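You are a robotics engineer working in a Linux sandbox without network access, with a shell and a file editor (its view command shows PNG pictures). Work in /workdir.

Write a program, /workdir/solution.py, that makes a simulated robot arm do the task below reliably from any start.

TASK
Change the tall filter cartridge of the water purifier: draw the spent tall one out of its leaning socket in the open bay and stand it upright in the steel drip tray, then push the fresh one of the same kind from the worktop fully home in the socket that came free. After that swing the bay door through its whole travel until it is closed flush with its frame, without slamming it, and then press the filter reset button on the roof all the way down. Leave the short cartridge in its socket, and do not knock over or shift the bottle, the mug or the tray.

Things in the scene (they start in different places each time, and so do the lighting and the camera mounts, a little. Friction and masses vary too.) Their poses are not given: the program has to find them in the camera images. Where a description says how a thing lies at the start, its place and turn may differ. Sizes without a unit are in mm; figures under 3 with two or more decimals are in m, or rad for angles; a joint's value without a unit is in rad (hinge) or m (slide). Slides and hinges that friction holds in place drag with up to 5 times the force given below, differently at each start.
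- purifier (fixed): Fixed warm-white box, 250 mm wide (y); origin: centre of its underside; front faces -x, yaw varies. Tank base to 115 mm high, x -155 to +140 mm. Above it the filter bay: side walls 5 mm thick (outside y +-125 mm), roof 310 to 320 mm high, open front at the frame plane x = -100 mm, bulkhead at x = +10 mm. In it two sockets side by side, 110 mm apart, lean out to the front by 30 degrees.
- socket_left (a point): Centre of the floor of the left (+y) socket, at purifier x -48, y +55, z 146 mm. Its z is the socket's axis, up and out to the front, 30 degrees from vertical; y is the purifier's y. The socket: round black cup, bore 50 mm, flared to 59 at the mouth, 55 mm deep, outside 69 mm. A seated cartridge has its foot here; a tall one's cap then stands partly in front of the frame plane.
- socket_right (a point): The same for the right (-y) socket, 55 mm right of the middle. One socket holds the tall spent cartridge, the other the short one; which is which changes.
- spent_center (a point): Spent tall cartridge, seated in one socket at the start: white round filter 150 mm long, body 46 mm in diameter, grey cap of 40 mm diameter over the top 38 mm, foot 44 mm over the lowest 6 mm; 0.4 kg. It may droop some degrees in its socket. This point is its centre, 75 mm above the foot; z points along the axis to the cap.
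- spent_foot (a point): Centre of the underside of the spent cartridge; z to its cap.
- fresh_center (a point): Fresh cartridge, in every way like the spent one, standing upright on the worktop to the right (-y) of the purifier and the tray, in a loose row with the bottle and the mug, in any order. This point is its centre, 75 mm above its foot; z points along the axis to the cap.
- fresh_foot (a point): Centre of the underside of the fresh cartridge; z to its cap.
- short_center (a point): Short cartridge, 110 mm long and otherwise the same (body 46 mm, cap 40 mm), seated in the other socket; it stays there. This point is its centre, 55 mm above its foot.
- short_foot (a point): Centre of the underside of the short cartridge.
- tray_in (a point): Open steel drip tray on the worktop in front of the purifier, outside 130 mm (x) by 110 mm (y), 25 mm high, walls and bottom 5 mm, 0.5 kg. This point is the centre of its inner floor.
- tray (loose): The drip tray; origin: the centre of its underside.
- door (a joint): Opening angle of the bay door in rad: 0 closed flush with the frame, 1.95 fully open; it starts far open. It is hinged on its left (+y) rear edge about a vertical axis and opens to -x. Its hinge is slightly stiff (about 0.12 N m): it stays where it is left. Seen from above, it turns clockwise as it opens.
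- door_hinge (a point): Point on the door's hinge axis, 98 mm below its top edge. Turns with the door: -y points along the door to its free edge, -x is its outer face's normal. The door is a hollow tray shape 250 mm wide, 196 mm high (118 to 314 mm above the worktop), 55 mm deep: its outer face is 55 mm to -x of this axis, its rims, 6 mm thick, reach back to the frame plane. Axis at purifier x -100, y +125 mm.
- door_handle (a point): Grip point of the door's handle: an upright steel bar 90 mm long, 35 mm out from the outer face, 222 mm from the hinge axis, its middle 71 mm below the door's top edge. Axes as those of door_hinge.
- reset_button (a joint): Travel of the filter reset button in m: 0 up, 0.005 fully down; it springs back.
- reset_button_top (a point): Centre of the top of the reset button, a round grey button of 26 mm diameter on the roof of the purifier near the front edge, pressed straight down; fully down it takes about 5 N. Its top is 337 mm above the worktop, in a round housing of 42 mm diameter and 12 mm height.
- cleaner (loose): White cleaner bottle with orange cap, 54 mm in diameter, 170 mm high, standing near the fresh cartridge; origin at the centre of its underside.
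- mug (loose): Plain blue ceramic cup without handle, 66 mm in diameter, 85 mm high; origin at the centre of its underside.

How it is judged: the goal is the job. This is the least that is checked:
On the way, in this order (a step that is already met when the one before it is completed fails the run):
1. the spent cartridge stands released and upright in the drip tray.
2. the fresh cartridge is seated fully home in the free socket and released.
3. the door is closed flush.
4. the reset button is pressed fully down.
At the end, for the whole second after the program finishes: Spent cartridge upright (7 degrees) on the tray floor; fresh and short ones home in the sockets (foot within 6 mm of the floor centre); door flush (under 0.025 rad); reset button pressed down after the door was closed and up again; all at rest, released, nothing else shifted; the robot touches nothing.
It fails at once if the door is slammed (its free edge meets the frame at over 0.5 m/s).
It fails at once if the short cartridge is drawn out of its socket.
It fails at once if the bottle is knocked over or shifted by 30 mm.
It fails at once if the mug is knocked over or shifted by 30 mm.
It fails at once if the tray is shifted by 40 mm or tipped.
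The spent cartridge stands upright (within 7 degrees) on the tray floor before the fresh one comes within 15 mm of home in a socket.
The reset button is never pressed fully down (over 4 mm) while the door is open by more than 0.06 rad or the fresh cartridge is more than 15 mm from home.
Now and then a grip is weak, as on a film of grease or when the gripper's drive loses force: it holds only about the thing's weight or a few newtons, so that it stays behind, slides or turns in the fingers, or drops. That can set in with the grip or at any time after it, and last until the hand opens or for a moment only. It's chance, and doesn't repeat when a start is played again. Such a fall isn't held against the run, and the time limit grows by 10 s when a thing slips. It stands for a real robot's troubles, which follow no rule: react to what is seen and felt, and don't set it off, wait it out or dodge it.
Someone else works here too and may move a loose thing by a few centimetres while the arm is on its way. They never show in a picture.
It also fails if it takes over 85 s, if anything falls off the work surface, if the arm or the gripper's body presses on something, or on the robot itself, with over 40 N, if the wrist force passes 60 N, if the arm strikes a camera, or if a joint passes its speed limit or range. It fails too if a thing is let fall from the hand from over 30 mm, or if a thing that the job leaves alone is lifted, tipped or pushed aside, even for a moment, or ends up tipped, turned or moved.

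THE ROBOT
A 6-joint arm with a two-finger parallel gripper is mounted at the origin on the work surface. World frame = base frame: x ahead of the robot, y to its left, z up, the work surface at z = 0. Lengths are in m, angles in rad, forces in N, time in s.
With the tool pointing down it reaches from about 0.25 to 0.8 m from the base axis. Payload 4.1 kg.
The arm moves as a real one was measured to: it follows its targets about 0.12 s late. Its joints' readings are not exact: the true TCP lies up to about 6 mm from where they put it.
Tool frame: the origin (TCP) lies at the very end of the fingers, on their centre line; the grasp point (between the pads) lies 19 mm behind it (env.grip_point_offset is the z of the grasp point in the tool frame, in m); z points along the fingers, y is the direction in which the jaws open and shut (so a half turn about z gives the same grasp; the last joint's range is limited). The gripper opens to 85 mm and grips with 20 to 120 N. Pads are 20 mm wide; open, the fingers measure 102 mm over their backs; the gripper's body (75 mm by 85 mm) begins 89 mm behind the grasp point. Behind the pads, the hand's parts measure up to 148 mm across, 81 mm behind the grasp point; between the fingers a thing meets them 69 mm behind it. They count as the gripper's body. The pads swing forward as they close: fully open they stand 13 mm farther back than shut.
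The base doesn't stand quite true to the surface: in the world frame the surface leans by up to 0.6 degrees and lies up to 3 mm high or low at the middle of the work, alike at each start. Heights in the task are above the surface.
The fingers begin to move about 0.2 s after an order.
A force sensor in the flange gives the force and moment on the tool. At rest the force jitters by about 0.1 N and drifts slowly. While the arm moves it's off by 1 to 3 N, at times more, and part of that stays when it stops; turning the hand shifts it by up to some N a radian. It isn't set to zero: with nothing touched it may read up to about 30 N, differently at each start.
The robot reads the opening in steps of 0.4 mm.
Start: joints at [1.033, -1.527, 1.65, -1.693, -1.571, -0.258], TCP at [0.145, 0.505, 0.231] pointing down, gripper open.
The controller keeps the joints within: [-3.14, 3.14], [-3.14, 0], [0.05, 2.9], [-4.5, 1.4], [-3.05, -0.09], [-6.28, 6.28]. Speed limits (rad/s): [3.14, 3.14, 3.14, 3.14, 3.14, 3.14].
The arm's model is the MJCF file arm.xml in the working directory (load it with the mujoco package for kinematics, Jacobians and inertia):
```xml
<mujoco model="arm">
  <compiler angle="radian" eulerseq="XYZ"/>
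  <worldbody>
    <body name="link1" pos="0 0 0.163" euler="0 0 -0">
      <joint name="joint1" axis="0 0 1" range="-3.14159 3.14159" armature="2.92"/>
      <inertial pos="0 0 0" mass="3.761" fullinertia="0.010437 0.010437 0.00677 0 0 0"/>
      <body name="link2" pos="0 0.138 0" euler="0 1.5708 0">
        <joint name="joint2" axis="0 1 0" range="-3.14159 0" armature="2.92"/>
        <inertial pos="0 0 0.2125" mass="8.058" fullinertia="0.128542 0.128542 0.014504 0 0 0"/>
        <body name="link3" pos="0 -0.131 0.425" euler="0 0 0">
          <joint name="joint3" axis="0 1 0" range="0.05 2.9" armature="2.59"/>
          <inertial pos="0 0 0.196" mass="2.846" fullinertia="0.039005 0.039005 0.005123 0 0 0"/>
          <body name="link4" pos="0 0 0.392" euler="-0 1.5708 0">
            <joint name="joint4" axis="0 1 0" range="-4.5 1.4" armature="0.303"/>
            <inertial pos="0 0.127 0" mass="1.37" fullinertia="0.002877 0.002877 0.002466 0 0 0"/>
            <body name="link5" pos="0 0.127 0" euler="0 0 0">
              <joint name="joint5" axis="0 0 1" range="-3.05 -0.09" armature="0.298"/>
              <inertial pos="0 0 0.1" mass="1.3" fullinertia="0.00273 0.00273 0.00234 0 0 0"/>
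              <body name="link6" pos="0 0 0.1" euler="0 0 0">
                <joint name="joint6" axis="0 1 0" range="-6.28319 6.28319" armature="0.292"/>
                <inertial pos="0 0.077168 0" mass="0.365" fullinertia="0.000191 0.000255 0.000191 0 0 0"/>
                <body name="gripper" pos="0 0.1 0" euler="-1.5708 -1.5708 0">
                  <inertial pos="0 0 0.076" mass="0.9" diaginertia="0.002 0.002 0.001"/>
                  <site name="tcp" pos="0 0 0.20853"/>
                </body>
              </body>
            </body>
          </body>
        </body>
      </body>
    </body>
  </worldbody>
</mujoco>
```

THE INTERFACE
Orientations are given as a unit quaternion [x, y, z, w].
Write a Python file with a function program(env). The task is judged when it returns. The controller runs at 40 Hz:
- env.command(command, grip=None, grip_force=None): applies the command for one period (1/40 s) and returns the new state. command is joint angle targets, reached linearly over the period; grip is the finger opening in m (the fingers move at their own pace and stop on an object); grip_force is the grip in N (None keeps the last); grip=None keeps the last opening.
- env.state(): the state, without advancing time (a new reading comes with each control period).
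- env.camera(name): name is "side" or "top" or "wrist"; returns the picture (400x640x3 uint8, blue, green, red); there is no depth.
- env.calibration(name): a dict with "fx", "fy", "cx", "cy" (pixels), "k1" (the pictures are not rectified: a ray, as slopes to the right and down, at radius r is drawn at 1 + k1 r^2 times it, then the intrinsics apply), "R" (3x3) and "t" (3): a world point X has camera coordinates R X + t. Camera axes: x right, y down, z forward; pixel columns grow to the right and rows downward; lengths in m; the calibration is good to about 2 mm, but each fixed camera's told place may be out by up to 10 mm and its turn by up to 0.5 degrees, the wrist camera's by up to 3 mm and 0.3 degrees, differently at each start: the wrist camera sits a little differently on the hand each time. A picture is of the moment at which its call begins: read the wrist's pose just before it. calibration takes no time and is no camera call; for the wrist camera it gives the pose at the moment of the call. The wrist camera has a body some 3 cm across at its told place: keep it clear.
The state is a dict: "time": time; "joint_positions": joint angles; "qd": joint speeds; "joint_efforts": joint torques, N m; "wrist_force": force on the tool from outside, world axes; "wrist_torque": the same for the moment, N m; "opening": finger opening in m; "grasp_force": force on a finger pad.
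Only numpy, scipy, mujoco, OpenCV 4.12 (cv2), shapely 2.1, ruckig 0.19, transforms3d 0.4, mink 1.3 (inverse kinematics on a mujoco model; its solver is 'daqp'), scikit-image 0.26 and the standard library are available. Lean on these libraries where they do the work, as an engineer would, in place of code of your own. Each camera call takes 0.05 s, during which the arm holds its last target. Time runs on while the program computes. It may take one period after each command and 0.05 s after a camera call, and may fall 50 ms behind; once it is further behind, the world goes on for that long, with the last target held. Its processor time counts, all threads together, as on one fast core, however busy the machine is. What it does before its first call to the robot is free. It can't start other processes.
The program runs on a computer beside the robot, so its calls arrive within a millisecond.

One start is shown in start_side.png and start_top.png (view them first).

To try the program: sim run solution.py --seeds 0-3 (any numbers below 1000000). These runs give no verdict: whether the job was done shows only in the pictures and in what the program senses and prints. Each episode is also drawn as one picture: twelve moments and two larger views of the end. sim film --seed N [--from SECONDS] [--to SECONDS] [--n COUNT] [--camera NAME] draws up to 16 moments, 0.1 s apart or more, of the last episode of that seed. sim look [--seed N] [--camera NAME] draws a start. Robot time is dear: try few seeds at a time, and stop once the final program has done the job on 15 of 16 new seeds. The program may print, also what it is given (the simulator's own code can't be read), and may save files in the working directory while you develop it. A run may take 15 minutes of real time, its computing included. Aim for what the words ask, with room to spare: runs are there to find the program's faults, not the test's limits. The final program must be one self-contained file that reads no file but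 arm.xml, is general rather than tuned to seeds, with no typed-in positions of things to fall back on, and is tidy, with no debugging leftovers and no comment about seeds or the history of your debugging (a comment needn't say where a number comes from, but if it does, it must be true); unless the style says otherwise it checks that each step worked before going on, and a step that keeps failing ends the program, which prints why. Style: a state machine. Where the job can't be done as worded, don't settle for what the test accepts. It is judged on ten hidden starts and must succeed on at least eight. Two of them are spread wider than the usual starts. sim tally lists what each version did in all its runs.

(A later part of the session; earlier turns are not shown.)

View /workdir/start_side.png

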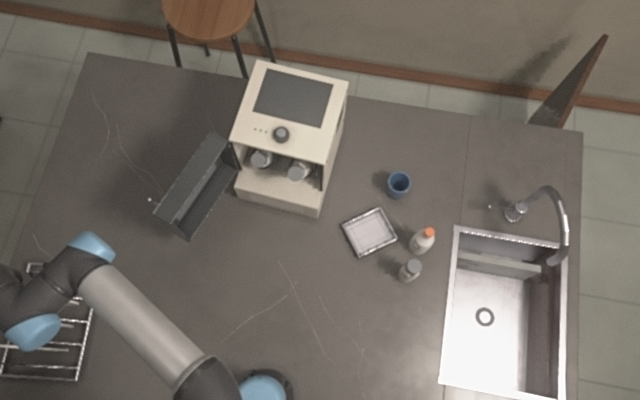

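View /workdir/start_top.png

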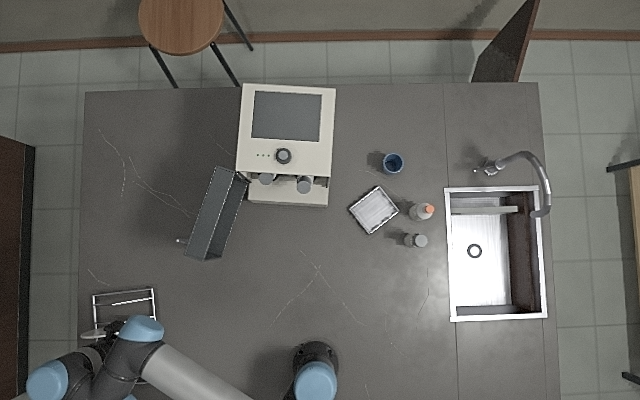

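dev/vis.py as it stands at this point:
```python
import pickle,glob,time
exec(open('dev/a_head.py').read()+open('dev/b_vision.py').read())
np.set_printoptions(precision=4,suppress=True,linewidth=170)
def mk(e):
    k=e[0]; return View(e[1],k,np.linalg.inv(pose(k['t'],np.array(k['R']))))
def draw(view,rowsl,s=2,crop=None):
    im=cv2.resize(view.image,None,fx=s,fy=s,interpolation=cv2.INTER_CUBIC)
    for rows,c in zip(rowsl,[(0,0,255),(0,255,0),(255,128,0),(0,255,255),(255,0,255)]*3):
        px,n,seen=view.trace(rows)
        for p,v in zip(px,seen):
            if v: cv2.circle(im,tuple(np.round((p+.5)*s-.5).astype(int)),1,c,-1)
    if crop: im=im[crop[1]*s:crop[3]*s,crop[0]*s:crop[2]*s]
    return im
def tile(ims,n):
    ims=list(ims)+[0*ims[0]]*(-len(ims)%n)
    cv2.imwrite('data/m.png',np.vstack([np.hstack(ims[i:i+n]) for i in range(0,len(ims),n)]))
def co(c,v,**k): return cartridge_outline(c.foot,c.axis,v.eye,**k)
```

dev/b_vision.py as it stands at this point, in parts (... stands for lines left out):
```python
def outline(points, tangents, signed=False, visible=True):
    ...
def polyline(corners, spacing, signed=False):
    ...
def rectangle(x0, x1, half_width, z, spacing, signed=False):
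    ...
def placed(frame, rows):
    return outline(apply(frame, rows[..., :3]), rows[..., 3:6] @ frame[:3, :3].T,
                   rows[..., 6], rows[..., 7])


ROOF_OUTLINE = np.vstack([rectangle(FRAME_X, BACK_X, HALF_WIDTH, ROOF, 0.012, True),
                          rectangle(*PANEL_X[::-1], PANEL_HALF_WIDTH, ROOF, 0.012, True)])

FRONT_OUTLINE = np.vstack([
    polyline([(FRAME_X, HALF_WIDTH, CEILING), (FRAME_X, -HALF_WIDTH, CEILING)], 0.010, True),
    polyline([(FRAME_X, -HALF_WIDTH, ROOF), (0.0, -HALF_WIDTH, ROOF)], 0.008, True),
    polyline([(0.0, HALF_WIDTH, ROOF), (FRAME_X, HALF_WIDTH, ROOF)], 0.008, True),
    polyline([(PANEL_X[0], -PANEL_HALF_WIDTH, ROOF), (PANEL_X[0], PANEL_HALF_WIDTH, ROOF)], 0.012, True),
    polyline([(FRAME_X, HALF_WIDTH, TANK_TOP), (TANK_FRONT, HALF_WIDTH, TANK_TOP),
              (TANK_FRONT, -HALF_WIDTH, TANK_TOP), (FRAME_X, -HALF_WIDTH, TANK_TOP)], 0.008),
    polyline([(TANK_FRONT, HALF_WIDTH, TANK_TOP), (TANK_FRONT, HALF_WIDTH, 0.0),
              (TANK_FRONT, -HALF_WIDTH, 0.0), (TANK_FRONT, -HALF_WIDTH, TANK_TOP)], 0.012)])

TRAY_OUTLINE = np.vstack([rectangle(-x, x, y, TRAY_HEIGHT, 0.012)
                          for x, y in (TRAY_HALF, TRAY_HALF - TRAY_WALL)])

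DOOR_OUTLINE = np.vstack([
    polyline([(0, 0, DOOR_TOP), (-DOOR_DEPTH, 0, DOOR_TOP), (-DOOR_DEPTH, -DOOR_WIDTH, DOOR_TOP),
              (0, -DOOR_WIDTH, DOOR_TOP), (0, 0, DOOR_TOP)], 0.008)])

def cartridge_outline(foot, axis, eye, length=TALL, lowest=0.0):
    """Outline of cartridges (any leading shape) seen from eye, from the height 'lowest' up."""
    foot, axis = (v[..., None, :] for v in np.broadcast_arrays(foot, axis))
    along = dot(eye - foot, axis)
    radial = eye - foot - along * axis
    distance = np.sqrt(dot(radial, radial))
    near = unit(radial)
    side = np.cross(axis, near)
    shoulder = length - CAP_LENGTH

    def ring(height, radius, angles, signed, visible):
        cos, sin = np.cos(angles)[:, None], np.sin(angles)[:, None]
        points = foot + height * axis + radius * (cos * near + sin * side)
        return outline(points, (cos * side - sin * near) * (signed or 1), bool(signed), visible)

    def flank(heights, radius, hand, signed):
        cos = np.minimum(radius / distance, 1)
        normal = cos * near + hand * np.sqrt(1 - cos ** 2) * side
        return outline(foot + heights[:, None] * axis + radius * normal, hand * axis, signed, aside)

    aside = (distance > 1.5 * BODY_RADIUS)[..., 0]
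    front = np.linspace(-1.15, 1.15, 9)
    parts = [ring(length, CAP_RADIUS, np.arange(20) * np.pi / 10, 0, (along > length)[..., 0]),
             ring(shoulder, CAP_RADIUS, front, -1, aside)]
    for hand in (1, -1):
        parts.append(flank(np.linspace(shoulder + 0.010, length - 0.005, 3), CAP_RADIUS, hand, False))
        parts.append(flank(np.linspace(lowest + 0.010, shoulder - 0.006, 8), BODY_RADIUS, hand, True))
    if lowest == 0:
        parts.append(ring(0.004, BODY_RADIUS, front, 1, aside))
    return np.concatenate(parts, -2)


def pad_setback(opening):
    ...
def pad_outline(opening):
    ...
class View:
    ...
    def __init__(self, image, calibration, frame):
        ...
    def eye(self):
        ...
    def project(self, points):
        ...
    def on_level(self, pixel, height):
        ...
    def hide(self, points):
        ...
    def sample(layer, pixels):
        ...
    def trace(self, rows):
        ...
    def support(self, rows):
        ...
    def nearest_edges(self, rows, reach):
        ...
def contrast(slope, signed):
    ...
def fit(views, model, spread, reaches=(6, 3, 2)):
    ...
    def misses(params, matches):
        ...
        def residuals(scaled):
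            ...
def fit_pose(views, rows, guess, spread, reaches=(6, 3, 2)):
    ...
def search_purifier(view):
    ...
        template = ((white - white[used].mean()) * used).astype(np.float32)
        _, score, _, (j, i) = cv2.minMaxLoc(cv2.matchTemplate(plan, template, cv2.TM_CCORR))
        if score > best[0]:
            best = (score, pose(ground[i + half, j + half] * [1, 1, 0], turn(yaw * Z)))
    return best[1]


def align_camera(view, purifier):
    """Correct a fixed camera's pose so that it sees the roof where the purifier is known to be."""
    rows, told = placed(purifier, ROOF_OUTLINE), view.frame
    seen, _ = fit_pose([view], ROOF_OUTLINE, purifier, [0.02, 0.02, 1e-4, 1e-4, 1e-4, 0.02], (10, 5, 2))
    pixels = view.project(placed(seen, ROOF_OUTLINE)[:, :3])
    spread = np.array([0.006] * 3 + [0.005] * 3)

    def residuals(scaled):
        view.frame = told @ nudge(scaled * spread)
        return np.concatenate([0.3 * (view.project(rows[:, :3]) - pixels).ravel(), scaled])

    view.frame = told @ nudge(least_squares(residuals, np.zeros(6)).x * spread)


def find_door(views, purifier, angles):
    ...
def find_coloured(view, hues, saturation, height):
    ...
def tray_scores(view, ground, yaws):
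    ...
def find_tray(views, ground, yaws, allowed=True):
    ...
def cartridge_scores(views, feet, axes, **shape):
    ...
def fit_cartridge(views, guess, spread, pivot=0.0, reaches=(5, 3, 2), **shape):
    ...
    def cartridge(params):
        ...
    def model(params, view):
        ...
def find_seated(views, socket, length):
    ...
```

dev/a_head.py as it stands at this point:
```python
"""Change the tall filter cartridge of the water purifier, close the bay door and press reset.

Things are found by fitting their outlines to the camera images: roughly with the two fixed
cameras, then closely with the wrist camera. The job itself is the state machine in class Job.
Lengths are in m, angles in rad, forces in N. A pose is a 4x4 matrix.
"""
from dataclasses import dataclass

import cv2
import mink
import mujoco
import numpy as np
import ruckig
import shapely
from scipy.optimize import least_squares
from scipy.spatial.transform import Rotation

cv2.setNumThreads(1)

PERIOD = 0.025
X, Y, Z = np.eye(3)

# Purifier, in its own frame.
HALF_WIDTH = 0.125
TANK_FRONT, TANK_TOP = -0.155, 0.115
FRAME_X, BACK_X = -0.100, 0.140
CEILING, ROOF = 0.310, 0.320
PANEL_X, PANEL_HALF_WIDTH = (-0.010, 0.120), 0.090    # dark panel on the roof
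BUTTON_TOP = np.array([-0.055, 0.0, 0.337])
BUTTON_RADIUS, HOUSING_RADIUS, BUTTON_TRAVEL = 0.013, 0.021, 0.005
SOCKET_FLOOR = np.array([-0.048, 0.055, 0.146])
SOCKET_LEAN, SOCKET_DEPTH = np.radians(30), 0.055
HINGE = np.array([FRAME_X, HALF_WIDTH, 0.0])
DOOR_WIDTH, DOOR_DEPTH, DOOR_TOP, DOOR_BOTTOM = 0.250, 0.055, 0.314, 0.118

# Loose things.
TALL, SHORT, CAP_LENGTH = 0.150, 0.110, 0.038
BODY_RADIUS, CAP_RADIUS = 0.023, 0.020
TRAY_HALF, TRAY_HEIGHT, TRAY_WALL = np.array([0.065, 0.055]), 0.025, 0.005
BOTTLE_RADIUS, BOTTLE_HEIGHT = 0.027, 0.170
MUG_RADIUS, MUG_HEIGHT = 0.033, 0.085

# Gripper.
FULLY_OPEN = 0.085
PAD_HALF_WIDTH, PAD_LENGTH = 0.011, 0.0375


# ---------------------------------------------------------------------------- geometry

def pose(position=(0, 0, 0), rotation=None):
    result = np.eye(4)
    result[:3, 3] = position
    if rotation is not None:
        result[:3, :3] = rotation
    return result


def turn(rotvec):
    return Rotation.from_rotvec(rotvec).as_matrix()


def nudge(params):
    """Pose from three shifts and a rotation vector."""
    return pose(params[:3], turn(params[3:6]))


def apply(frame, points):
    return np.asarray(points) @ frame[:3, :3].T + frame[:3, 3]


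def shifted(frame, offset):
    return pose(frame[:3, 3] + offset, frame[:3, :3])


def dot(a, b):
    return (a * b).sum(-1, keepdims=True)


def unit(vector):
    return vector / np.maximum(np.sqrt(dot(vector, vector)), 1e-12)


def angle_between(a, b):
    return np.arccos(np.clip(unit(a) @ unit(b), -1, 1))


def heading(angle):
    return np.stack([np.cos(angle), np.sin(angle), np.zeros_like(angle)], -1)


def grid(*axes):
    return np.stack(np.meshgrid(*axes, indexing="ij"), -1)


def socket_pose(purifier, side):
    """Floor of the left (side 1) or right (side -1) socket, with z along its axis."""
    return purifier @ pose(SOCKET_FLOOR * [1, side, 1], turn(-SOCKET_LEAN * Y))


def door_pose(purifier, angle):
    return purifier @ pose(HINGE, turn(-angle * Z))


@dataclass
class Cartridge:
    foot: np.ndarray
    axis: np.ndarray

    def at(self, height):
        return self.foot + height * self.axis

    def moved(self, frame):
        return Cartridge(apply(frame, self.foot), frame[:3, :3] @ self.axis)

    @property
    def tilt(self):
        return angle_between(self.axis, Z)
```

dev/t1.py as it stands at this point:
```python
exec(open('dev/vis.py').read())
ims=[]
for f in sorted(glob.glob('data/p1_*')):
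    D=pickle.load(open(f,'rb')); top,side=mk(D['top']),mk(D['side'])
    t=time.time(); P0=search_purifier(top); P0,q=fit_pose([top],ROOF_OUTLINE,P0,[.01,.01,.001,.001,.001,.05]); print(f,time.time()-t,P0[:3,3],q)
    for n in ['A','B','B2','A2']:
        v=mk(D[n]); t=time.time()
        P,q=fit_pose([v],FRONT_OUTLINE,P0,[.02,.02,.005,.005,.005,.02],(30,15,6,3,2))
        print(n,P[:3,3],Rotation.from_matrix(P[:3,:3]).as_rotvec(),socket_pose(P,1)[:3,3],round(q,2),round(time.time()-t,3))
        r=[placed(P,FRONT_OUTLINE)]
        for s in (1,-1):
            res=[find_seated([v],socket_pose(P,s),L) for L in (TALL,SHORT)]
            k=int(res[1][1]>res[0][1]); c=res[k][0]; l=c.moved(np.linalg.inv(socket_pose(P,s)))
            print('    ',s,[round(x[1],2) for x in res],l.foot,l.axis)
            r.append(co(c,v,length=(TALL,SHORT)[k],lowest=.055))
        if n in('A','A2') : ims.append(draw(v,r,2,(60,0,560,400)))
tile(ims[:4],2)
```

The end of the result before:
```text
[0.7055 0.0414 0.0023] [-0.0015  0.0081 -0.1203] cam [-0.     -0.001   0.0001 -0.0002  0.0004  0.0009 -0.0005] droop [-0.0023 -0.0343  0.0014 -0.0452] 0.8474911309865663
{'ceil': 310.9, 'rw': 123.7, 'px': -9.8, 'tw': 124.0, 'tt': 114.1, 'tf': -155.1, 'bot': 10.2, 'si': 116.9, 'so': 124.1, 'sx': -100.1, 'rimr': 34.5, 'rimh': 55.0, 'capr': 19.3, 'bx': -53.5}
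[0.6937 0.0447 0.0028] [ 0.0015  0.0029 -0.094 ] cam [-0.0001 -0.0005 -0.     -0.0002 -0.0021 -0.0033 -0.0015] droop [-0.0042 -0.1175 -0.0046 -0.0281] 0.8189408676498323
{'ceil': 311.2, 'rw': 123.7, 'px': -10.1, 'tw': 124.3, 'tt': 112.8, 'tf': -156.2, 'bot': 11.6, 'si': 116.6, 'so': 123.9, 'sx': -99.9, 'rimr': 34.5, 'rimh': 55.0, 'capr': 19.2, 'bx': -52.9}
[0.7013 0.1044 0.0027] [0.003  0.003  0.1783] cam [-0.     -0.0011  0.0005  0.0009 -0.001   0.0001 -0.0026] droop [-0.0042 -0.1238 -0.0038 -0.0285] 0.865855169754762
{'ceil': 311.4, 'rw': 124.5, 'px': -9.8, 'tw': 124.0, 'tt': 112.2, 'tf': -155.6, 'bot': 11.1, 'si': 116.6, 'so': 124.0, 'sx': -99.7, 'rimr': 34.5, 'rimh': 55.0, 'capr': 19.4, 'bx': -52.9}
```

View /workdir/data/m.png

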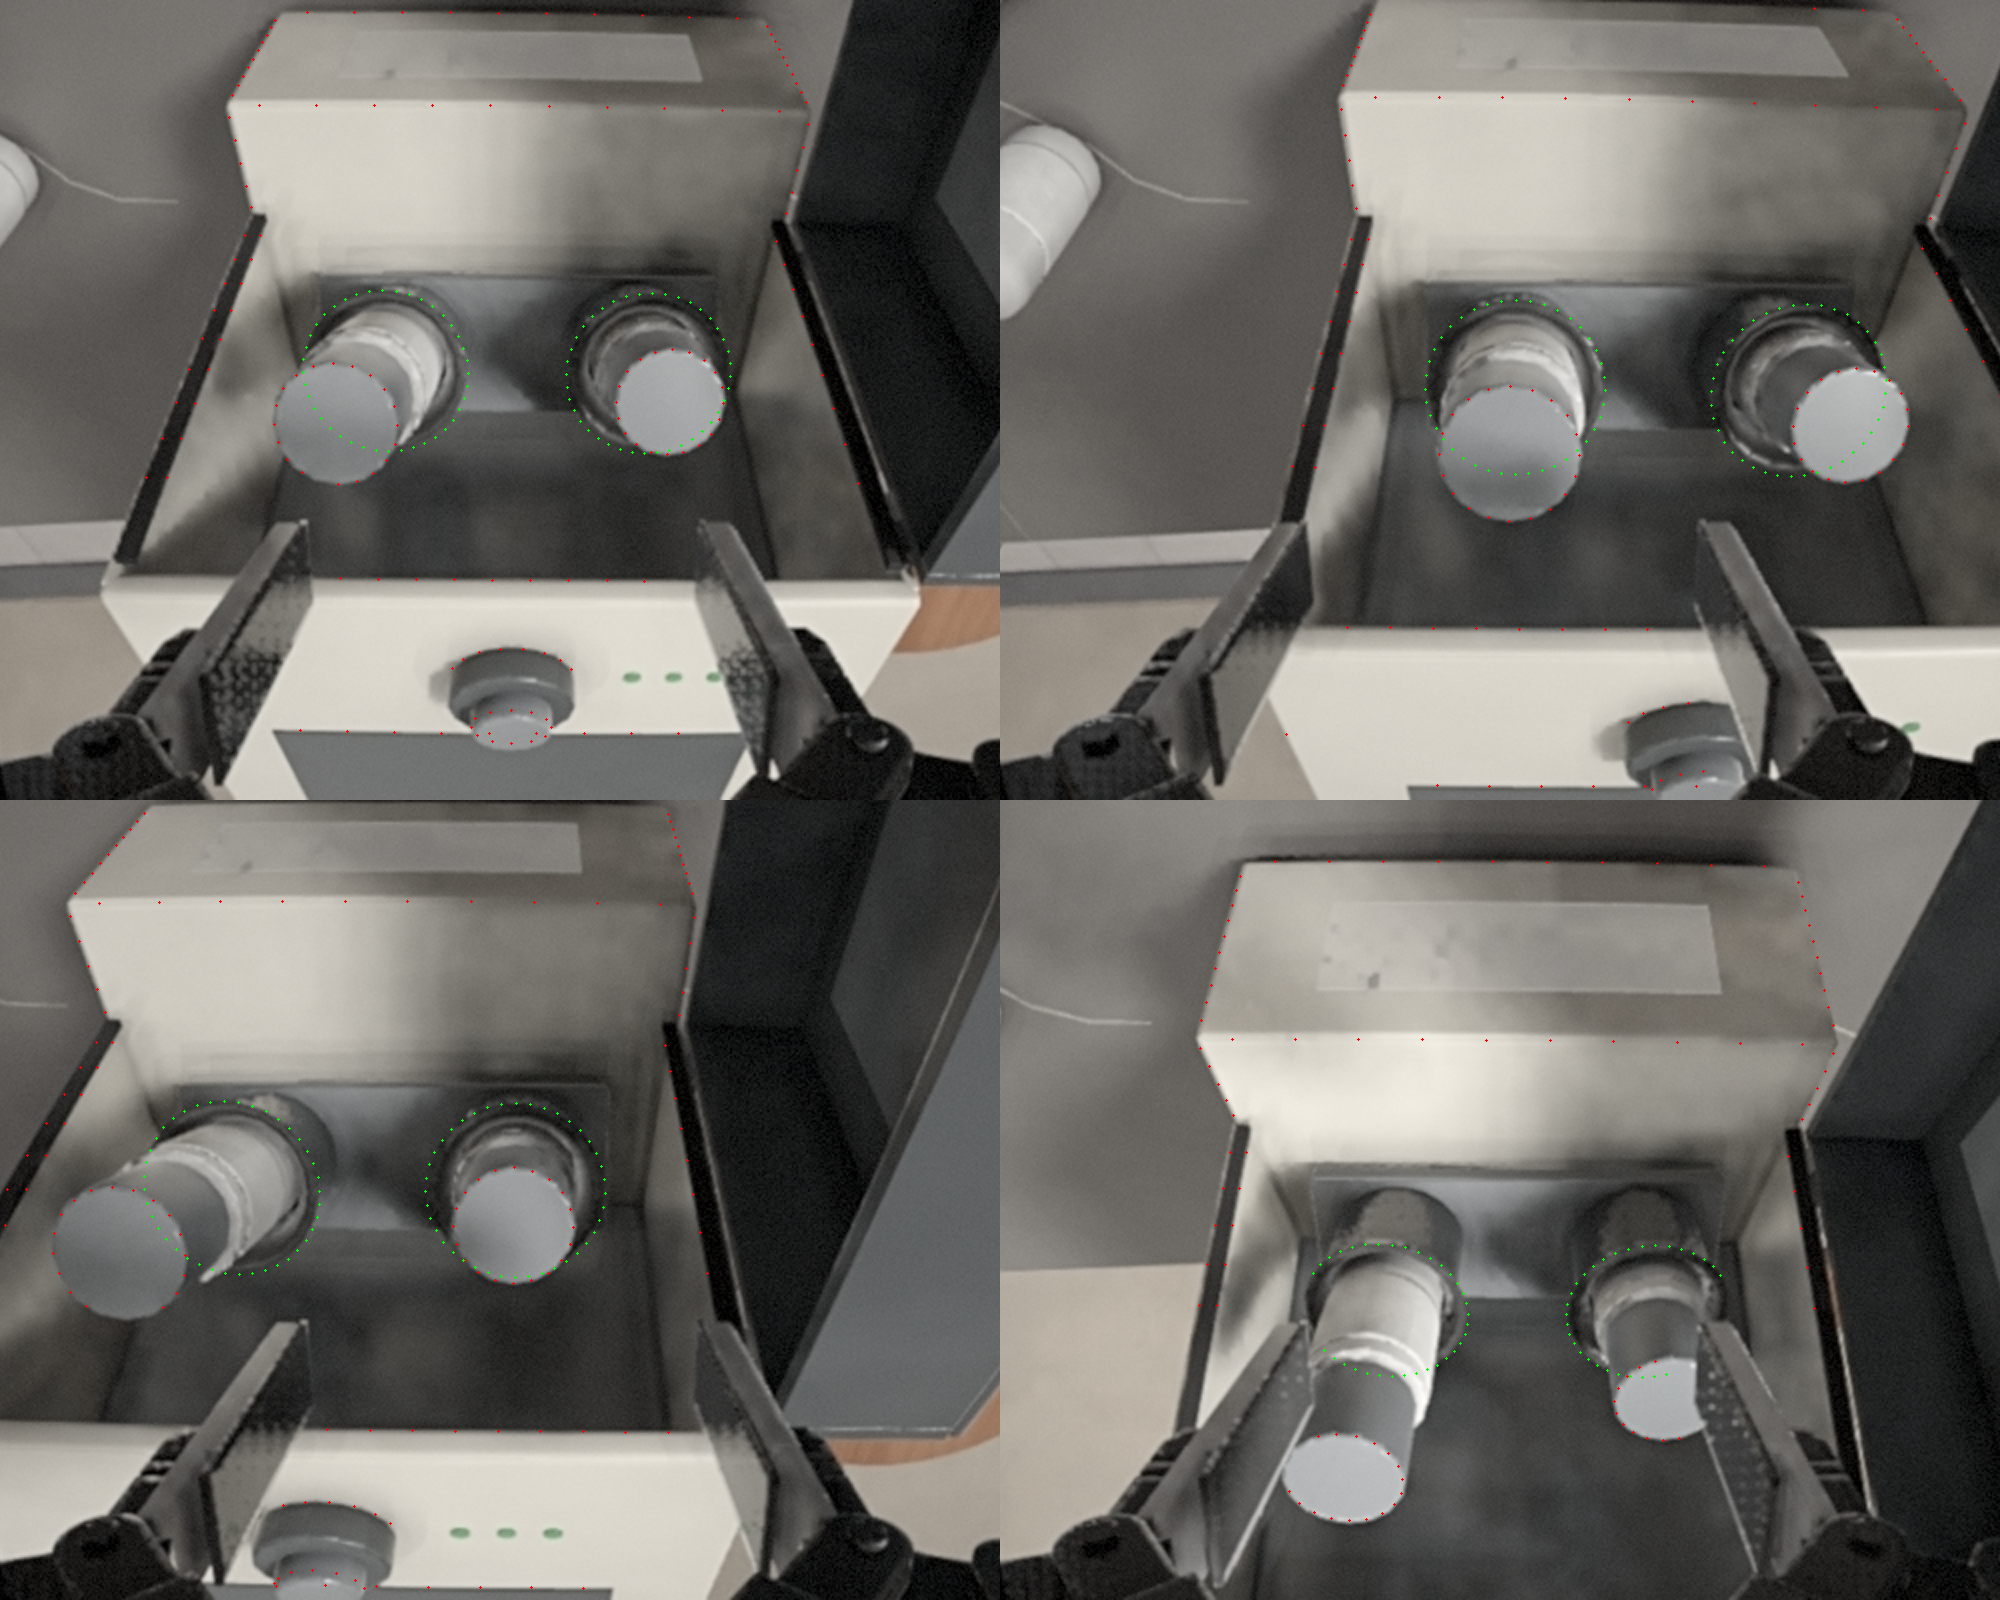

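```bash
cd /workdir; python - <<'E'
s=open('dev/b_vision.py').read()
a=s.index('FRONT_OUTLINE = '); b=s.index('TRAY_OUTLINE = ')
s=s[:a]+'''

def front_outline():
    """The purifier's edges as seen from in front and above; rounded edges show 1 mm further in."""
    w, ledge, lintel = HALF_WIDTH - 0.001, TANK_TOP - 0.001, CEILING + 0.001
    parts = [
        polyline([(FRAME_X, w, lintel), (FRAME_X, -w, lintel)], 0.010, True),
        polyline([(FRAME_X, -w, ROOF), (-0.04, -w, ROOF)], 0.010, True),
        polyline([(-0.04, w, ROOF), (FRAME_X, w, ROOF)], 0.010, True),
        polyline([(PANEL_X[0], y, ROOF) for y in (-PANEL_HALF_WIDTH, PANEL_HALF_WIDTH)], 0.015, True),
        polyline([(FRAME_X, w, ledge), (TANK_FRONT, w, ledge), (TANK_FRONT, -w, ledge),
                  (FRAME_X, -w, ledge)], 0.012),
        polyline([(TANK_FRONT, w, ledge), (TANK_FRONT, w, PLINTH)], 0.012),
        polyline([(TANK_FRONT, -w, ledge), (TANK_FRONT, -w, PLINTH)], 0.012),
        polyline([(TANK_FRONT, w, PLINTH), (TANK_FRONT, -w, PLINTH)], 0.015, True),
        polyline([(FRAME_X, SEAL_Y, TANK_TOP), (FRAME_X, SEAL_Y, CEILING)], 0.012)[:, :],
        polyline([(FRAME_X, -SEAL_Y, TANK_TOP), (FRAME_X, -SEAL_Y, CEILING)], 0.012)]
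    for seal in parts[-2:]:
        seal[:, 3:6] *= -np.sign(seal[0, 1])
        seal[:, 6] = True
    return np.vstack(parts)


FRONT_OUTLINE = front_outline()

'''+s[b:]
s=s.replace('''        polyline([(FRAME_X, SEAL_Y, TANK_TOP), (FRAME_X, SEAL_Y, CEILING)], 0.012)[:, :],
        polyline([(FRAME_X, -SEAL_Y, TANK_TOP), (FRAME_X, -SEAL_Y, CEILING)], 0.012)]
    for seal in parts[-2:]:
        seal[:, 3:6] *= -np.sign(seal[0, 1])
        seal[:, 6] = True
''','''        polyline([(FRAME_X, SEAL_Y, CEILING), (FRAME_X, SEAL_Y, TANK_TOP)], 0.012, True),
        polyline([(FRAME_X, -SEAL_Y, TANK_TOP), (FRAME_X, -SEAL_Y, CEILING)], 0.012, True)]
''')
s=s.replace("ring(length, CAP_RADIUS, np","ring(length, CAP_RADIUS - 0.0007, np").replace("ring(shoulder, CAP_RADIUS, front","ring(shoulder, CAP_RADIUS - 0.0003, front")
s=s.replace('''def align_camera(''','''def find_front(view, rough):
    """The purifier's pose from one wrist view of its front, and the quality of the fit."""
    shifts = grid(*[np.arange(-0.033, 0.034, 0.002)] * 2, [0.0]).reshape(-1, 3)
    rows = np.repeat(placed(rough, FRONT_OUTLINE[::2])[None], len(shifts), 0)
    rows[..., :3] += shifts[:, None]
    guess = shifted(rough, shifts[view.support(rows).argmax()])
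    return fit_pose([view], FRONT_OUTLINE, guess, FRONT_SPREAD, (10, 6, 3, 2))


def align_camera(''')
s=s.replace("FRONT_OUTLINE = front_outline()\n","FRONT_OUTLINE = front_outline()\nFRONT_SPREAD = [0.01, 0.01, 0.005, 0.005, 0.005, 0.02]\n")
open('dev/b_vision.py','w').write(s)
s=open('dev/a_head.py').read()
s=s.replace("TANK_FRONT, TANK_TOP = -0.155, 0.115\n","TANK_FRONT, TANK_TOP, PLINTH = -0.155, 0.115, 0.011\nSEAL_Y = 0.117                                        # inner edge of the black seals on the frame\n").replace("[-0.055, 0.0, 0.337]","[-0.052, 0.0, 0.337]")
open('dev/a_head.py','w').write(s)
E
cat > dev/t1.py <<'E'
exec(open('dev/vis.py').read())
for f in sorted(glob.glob('data/p1_*')):
    D=pickle.load(open(f,'rb')); top,side=mk(D['top']),mk(D['side'])
    t=time.time(); P0=search_purifier(top); P0,q=fit_pose([top],ROOF_OUTLINE,P0,[.01,.01,.001,.001,.001,.05]); print(f,time.time()-t,P0[:3,3],q)
    for n in ['A','B','B2','A2']:
        v=mk(D[n]); t=time.time()
        for s in (1,-1):
            v.hide(apply(D[n][2],grid([-.014,.014],[s*.04,s*.054],[-.01,-.05]))); v.hide(apply(D[n][2],grid([-.022,.022],[s*.04,s*.08],[-.05,-.1])))
        P,q=find_front(v,P0)
        print(n,P[:3,3],Rotation.from_matrix(P[:3,:3]).as_rotvec(),socket_pose(P,1)[:3,3],round(q,2),round(time.time()-t,3))
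        for s in (1,-1):
            res=[find_seated([v],socket_pose(P,s),L) for L in (TALL,SHORT)]
            k=int(res[1][1]>res[0][1]); c=res[k][0]; l=c.moved(np.linalg.inv(socket_pose(P,s)))
            print('    ',s,[round(float(x[1]),2) for x in res],l.foot,l.axis)
E
python dev/t1.py
cat > dev/t4.py <<'E'
exec(open('dev/vis.py').read())
ims=[]
for f in sorted(glob.glob('data/p[12]_*')):
    D=pickle.load(open(f,'rb')); top,side=mk(D['top']),mk(D['side']); vs=[top,side]
    P=search_purifier(top); P,q=fit_pose([top],ROOF_OUTLINE,P,[.01,.01,.001,.001,.001,.05])
    align_camera(side,P); t=time.time()
    ang,dq=find_door(vs,P,np.arange(1.2,2.0,.01))
    ground=grid(np.arange(.25,.8,.004),np.arange(-.62,.1,.004),[0.])[:,:,0]
    loc=apply(np.linalg.inv(P),ground); free=(loc[...,0]<-.19)|(loc[...,1]<-.16)
    T,tq=find_tray(vs,ground,np.radians(np.arange(0,180,6)),free); t1=time.time()
    b=[find_coloured(v,(3,16),110,.162) for v in vs]; m=[find_coloured(v,(95,120),70,.06) for v in vs]
    feet=ground[(loc[...,1]<-.16)&(np.linalg.norm(ground-T[:3,3],axis=-1)>.075)]
    sc=[cartridge_scores([v],feet,Z) for v in vs]; s=sc[0]+sc[1]; out=[]
    for k in range(3):
        i=s.argmax(); out.append((feet[i],s[i]/2)); s=s*(np.linalg.norm(feet-feet[i],axis=1)>.04)
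    print(f[5:13],P[:2,3],'%.2f'%np.arctan2(P[1,0],P[0,0]),'door %.2f %.2f'%(ang,dq),'tray',T[:2,3],'%.2f hinge %.3f'%(tq,np.linalg.norm((T-door_pose(P,0))[:2,3])),'t %.2f %.2f'%(t1-t,time.time()-t1),[len(x) for x in b+m],out[0][0][:2],[round(float(o[1]),2) for o in out])
    im=draw(top,[placed(T,TRAY_OUTLINE),co(Cartridge(out[0][0],Z),top),placed(door_pose(P,ang),DOOR_OUTLINE)]+[outline(np.array([p+.16*Z]),X) for p in b[0]]+[outline(np.array([p+.06*Z]),X) for p in m[0]],2,(170,110,490,290)); ims.append(im)
tile(ims,3)
E
python dev/t4.py
```

View /workdir/data/m.png

```text
data/p1_77971.pkl 0.026999473571777344 [ 0.7072  0.0443 -0.    ] 1.0
A [0.7058 0.0414 0.003 ] [-0.0015  0.0085 -0.1182] [0.6659 0.1018 0.1493] 0.82 0.04
     1 [0.53, 0.88] [-0.0007  0.0012  0.0001] [-0.0202 -0.0067  0.9998]
     -1 [0.78, 0.38] [0.0011 0.0001 0.0003] [-0.0454 -0.0012  0.999 ]
B [0.707  0.0413 0.003 ] [-0.0023  0.0054 -0.1144] [0.6664 0.1017 0.1491] 0.85 0.034
     1 [0.26, 0.88] [-0.0001 -0.0005  0.0001] [-0.0243  0.0072  0.9997]
     -1 [0.61, 0.64] [0.0013 0.0001 0.0004] [-0.0864 -0.0003  0.9963]
B2 [0.7066 0.0407 0.0031] [-0.003   0.0065 -0.1232] [0.6667 0.1016 0.1492] 0.77 0.033
     1 [0.28, 0.53] [ 0.0006 -0.0004  0.0003] [-0.0332  0.0048  0.9994]
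     -1 [0.79, 0.36] [ 0.0006 -0.0009  0.0004] [-0.0415  0.0032  0.9991]
A2 [0.7071 0.0409 0.002 ] [-0.002  -0.0027 -0.1228] [0.6658 0.1017 0.1478] 0.89 0.031
     1 [0.41, 0.9] [ 0.0005 -0.0003  0.0006] [-0.006   0.0048  1.    ]
     -1 [0.64, 0.45] [0.0006 0.0005 0.001 ] [-0.0124 -0.0009  0.9999]
data/p1_81355.pkl 0.020246267318725586 [0.6977 0.0497 0.0003] 1.0
A [0.6938 0.0454 0.002 ] [ 0.0031  0.008  -0.0996] [0.6527 0.1044 0.1485] 0.78 0.035
     1 [0.73, 0.55] [0.0027 0.0001 0.0007] [-0.1216  0.0028  0.9926]
     -1 [0.37, 0.54] [ 0.0006 -0.     -0.0004] [-0.0274  0.0003  0.9996]
B [0.6943 0.0449 0.0025] [ 0.0007  0.0055 -0.099 ] [0.6528 0.1042 0.1488] 0.78 0.032
     1 [0.71, 0.41] [0.0021 0.0003 0.0009] [-0.117   0.0011  0.9931]
     -1 [0.45, 0.57] [-0.0001 -0.0001 -0.0002] [-0.0226 -0.0035  0.9997]
B2 [0.6942 0.0455 0.0024] [ 0.0016  0.0058 -0.0887] [0.652  0.1043 0.1487] 0.7 0.039
     1 [0.63, 0.53] [ 0.0028 -0.0005  0.0008] [-0.1171  0.0098  0.9931]
     -1 [0.27, 0.51] [ 0.0007 -0.0003 -0.0004] [-0.0352  0.0096  0.9993]
A2 [0.6949 0.0444 0.0021] [-0.0026 -0.0032 -0.0956] [0.652  0.1042 0.1478] 0.78 0.033
     1 [0.8, 0.5] [ 0.0023 -0.0006  0.0004] [-0.0762  0.0032  0.9971]
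     -1 [0.37, 0.94] [ 0.0005 -0.0005  0.0002] [-0.0108  0.0048  0.9999]
data/p1_97095.pkl 0.023403406143188477 [ 0.6914  0.1195 -0.0007] 0.9846153846153847
A [0.7023 0.1052 0.0028] [0.0028 0.0068 0.1816] [0.6462 0.1503 0.1493] 0.83 0.029
     1 [0.58, 0.55] [ 0.0029 -0.0003  0.0008] [-0.1268  0.0079  0.9919]
     -1 [0.47, 0.71] [ 0.0006 -0.0005 -0.0003] [-0.0327  0.0031  0.9995]
B [0.7023 0.1044 0.0024] [0.0004 0.0084 0.1791] [0.6465 0.15   0.1488] 0.8 0.03
     1 [0.75, 0.44] [ 0.0034 -0.0003  0.0013] [-0.1316  0.0073  0.9913]
     -1 [0.39, 0.73] [ 0.0007  0.0003 -0.0005] [-0.0329 -0.0039  0.9995]
B2 [0.702  0.1053 0.003 ] [0.0014 0.0071 0.1813] [0.646  0.1506 0.1495] 0.7 0.034
     1 [0.84, 0.54] [0.0037 0.0008 0.0007] [-0.1311 -0.0083  0.9913]
     -1 [0.31, 0.92] [-0.0005 -0.0018  0.0004] [-0.0242  0.0175  0.9996]
A2 [0.7032 0.1036 0.0013] [-0.0005 -0.0001  0.1692] [0.6466 0.1498 0.1473] 0.77 0.034
     1 [0.53, 0.45] [ 0.0023 -0.0005  0.0013] [-0.0851 -0.0006  0.9964]
     -1 [0.32, 0.82] [-0.0003  0.0006  0.0003] [ 0.0196 -0.0127  0.9997]
p1_77971 [0.7072 0.0443] -0.12 door 1.59 0.91 tray [ 0.4478 -0.2476] 0.57 hinge 0.463 t 0.12 0.79 [13, 1, 6, 1] [ 0.614 -0.264] [0.59, 0.51, 0.45]
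p1_81355 [0.6977 0.0497] -0.09 door 1.64 0.94 tray [ 0.4195 -0.0986] 0.68 hinge 0.340 t 0.12 0.74 [5, 1, 6, 1] [ 0.478 -0.38 ] [0.65, 0.6, 0.41]
p1_97095 [0.6914 0.1195] 0.18 door 1.76 0.92 tray [ 0.413  -0.1344] 0.61 hinge 0.392 t 0.12 0.66 [17, 4, 5, 1] [ 0.43  -0.252] [0.68, 0.6, 0.47]
p2_03440 [0.7011 0.1036] -0.04 door 1.69 0.98 tray [ 0.4884 -0.25  ] 0.66 hinge 0.497 t 0.12 0.74 [4, 2, 6, 2] [ 0.41 -0.4 ] [0.62, 0.53, 0.34]
p2_11708 [0.6887 0.1154] -0.07 door 1.77 0.77 tray [ 0.4303 -0.1191] 0.59 hinge 0.402 t 0.12 0.79 [1, 1, 5, 1] [ 0.45  -0.256] [0.45, 0.41, 0.39]
p2_17450 [0.6742 0.0678] -0.11 door 1.76 0.86 tray [ 0.3682 -0.2939] 0.64 hinge 0.544 t 0.11 0.73 [0, 1, 4, 1] [ 0.518 -0.42 ] [0.6, 0.59, 0.45]
p2_20609 [0.7104 0.0636] 0.16 door 1.61 0.89 tray [ 0.4599 -0.1847] 0.68 hinge 0.379 t 0.12 0.60 [2, 1, 4, 1] [ 0.566 -0.324] [0.39, 0.35, 0.34]
p2_29732 [0.7207 0.0853] -0.09 door 1.81 0.93 tray [ 0.4037 -0.2427] 0.69 hinge 0.516 t 0.12 0.74 [14, 5, 1, 1] [ 0.598 -0.216] [0.51, 0.47, 0.37]
p2_34855 [0.696  0.0903] -0.10 door 1.83 0.87 tray [ 0.4479 -0.1487] 0.61 hinge 0.406 t 0.12 0.69 [3, 1, 7, 1] [ 0.482 -0.296] [0.67, 0.58, 0.43]
p2_37499 [0.7198 0.0522] 0.12 door 1.60 0.84 tray [ 0.5253 -0.2329] 0.65 hinge 0.405 t 0.12 0.69 [7, 1, 6, 1] [ 0.642 -0.228] [0.6, 0.57, 0.43]
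p2_38771 [0.7213 0.1089] -0.04 door 1.86 0.97 tray [ 0.3704 -0.264 ] 0.59 hinge 0.563 t 0.12 0.80 [1, 1, 5, 1] [ 0.574 -0.328] [0.71, 0.6, 0.43]
p2_46544 [0.6994 0.0412] -0.01 door 1.79 0.93 tray [ 0.4343 -0.1076] 0.66 hinge 0.321 t 0.13 0.68 [0, 2, 2, 1] [ 0.546 -0.284] [0.64, 0.61, 0.44]
p2_55750 [0.6928 0.054 ] -0.01 door 1.82 0.87 tray [ 0.3751 -0.2428] 0.61 hinge 0.476 t 0.13 0.66 [9, 5, 3, 1] [ 0.626 -0.276] [0.53, 0.49, 0.38]
p2_58498 [0.707 0.069] -0.10 door 1.74 0.78 tray [ 0.474  -0.2075] 0.65 hinge 0.436 t 0.13 0.67 [0, 1, 6, 1] [ 0.602 -0.316] [0.66, 0.56, 0.44]
p2_66186 [0.693  0.1069] 0.13 door 1.68 0.93 tray [ 0.4622 -0.1025] 0.68 hinge 0.340 t 0.12 0.76 [15, 7, 4, 1] [ 0.638 -0.252] [0.58, 0.48, 0.41]
p2_66795 [0.69   0.0356] 0.08 door 1.61 0.97 tray [ 0.4464 -0.2891] 0.68 hinge 0.461 t 0.12 0.59 [1, 1, 7, 1] [ 0.61  -0.284] [0.62, 0.56, 0.32]
p2_68761 [0.7102 0.0413] -0.08 door 1.70 0.94 tray [ 0.4327 -0.1683] 0.55 hinge 0.390 t 0.13 0.65 [2, 2, 2, 1] [ 0.554 -0.336] [0.73, 0.59, 0.41]
p2_69494 [0.7073 0.099 ] -0.10 door 1.88 0.70 tray [ 0.38   -0.2011] 0.70 hinge 0.497 t 0.13 0.82 [5, 4, 3, 2] [ 0.494 -0.3  ] [0.42, 0.37, 0.34]
p2_75033 [0.7014 0.1173] -0.10 door 1.73 0.95 tray [ 0.4347 -0.1397] 0.65 hinge 0.430 t 0.12 0.74 [3, 1, 6, 1] [ 0.534 -0.36 ] [0.43, 0.37, 0.34]
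p2_78330 [0.698  0.0515] 0.01 door 1.88 0.83 tray [ 0.4993 -0.2256] 0.55 hinge 0.413 t 0.12 0.70 [3, 2, 4, 1] [ 0.342 -0.308] [0.69, 0.57, 0.44]
p2_89194 [0.6916 0.0586] 0.05 door 1.68 0.85 tray [ 0.4628 -0.1517] 0.64 hinge 0.352 t 0.12 0.63 [2, 1, 6, 3] [ 0.634 -0.324] [0.55, 0.5, 0.39]
p2_94874 [0.6859 0.0366] 0.07 door 1.76 0.95 tray [ 0.443  -0.2093] 0.61 hinge 0.388 t 0.12 0.69 [19, 21, 7, 1] [ 0.574 -0.396] [0.64, 0.63, 0.39]
p2_98045 [0.7082 0.0943] -0.04 door 1.67 0.93 tray [ 0.4843 -0.1875] 0.78 hinge 0.430 t 0.11 0.77 [4, 2, 5, 2] [ 0.602 -0.336] [0.67, 0.6, 0.45]
```

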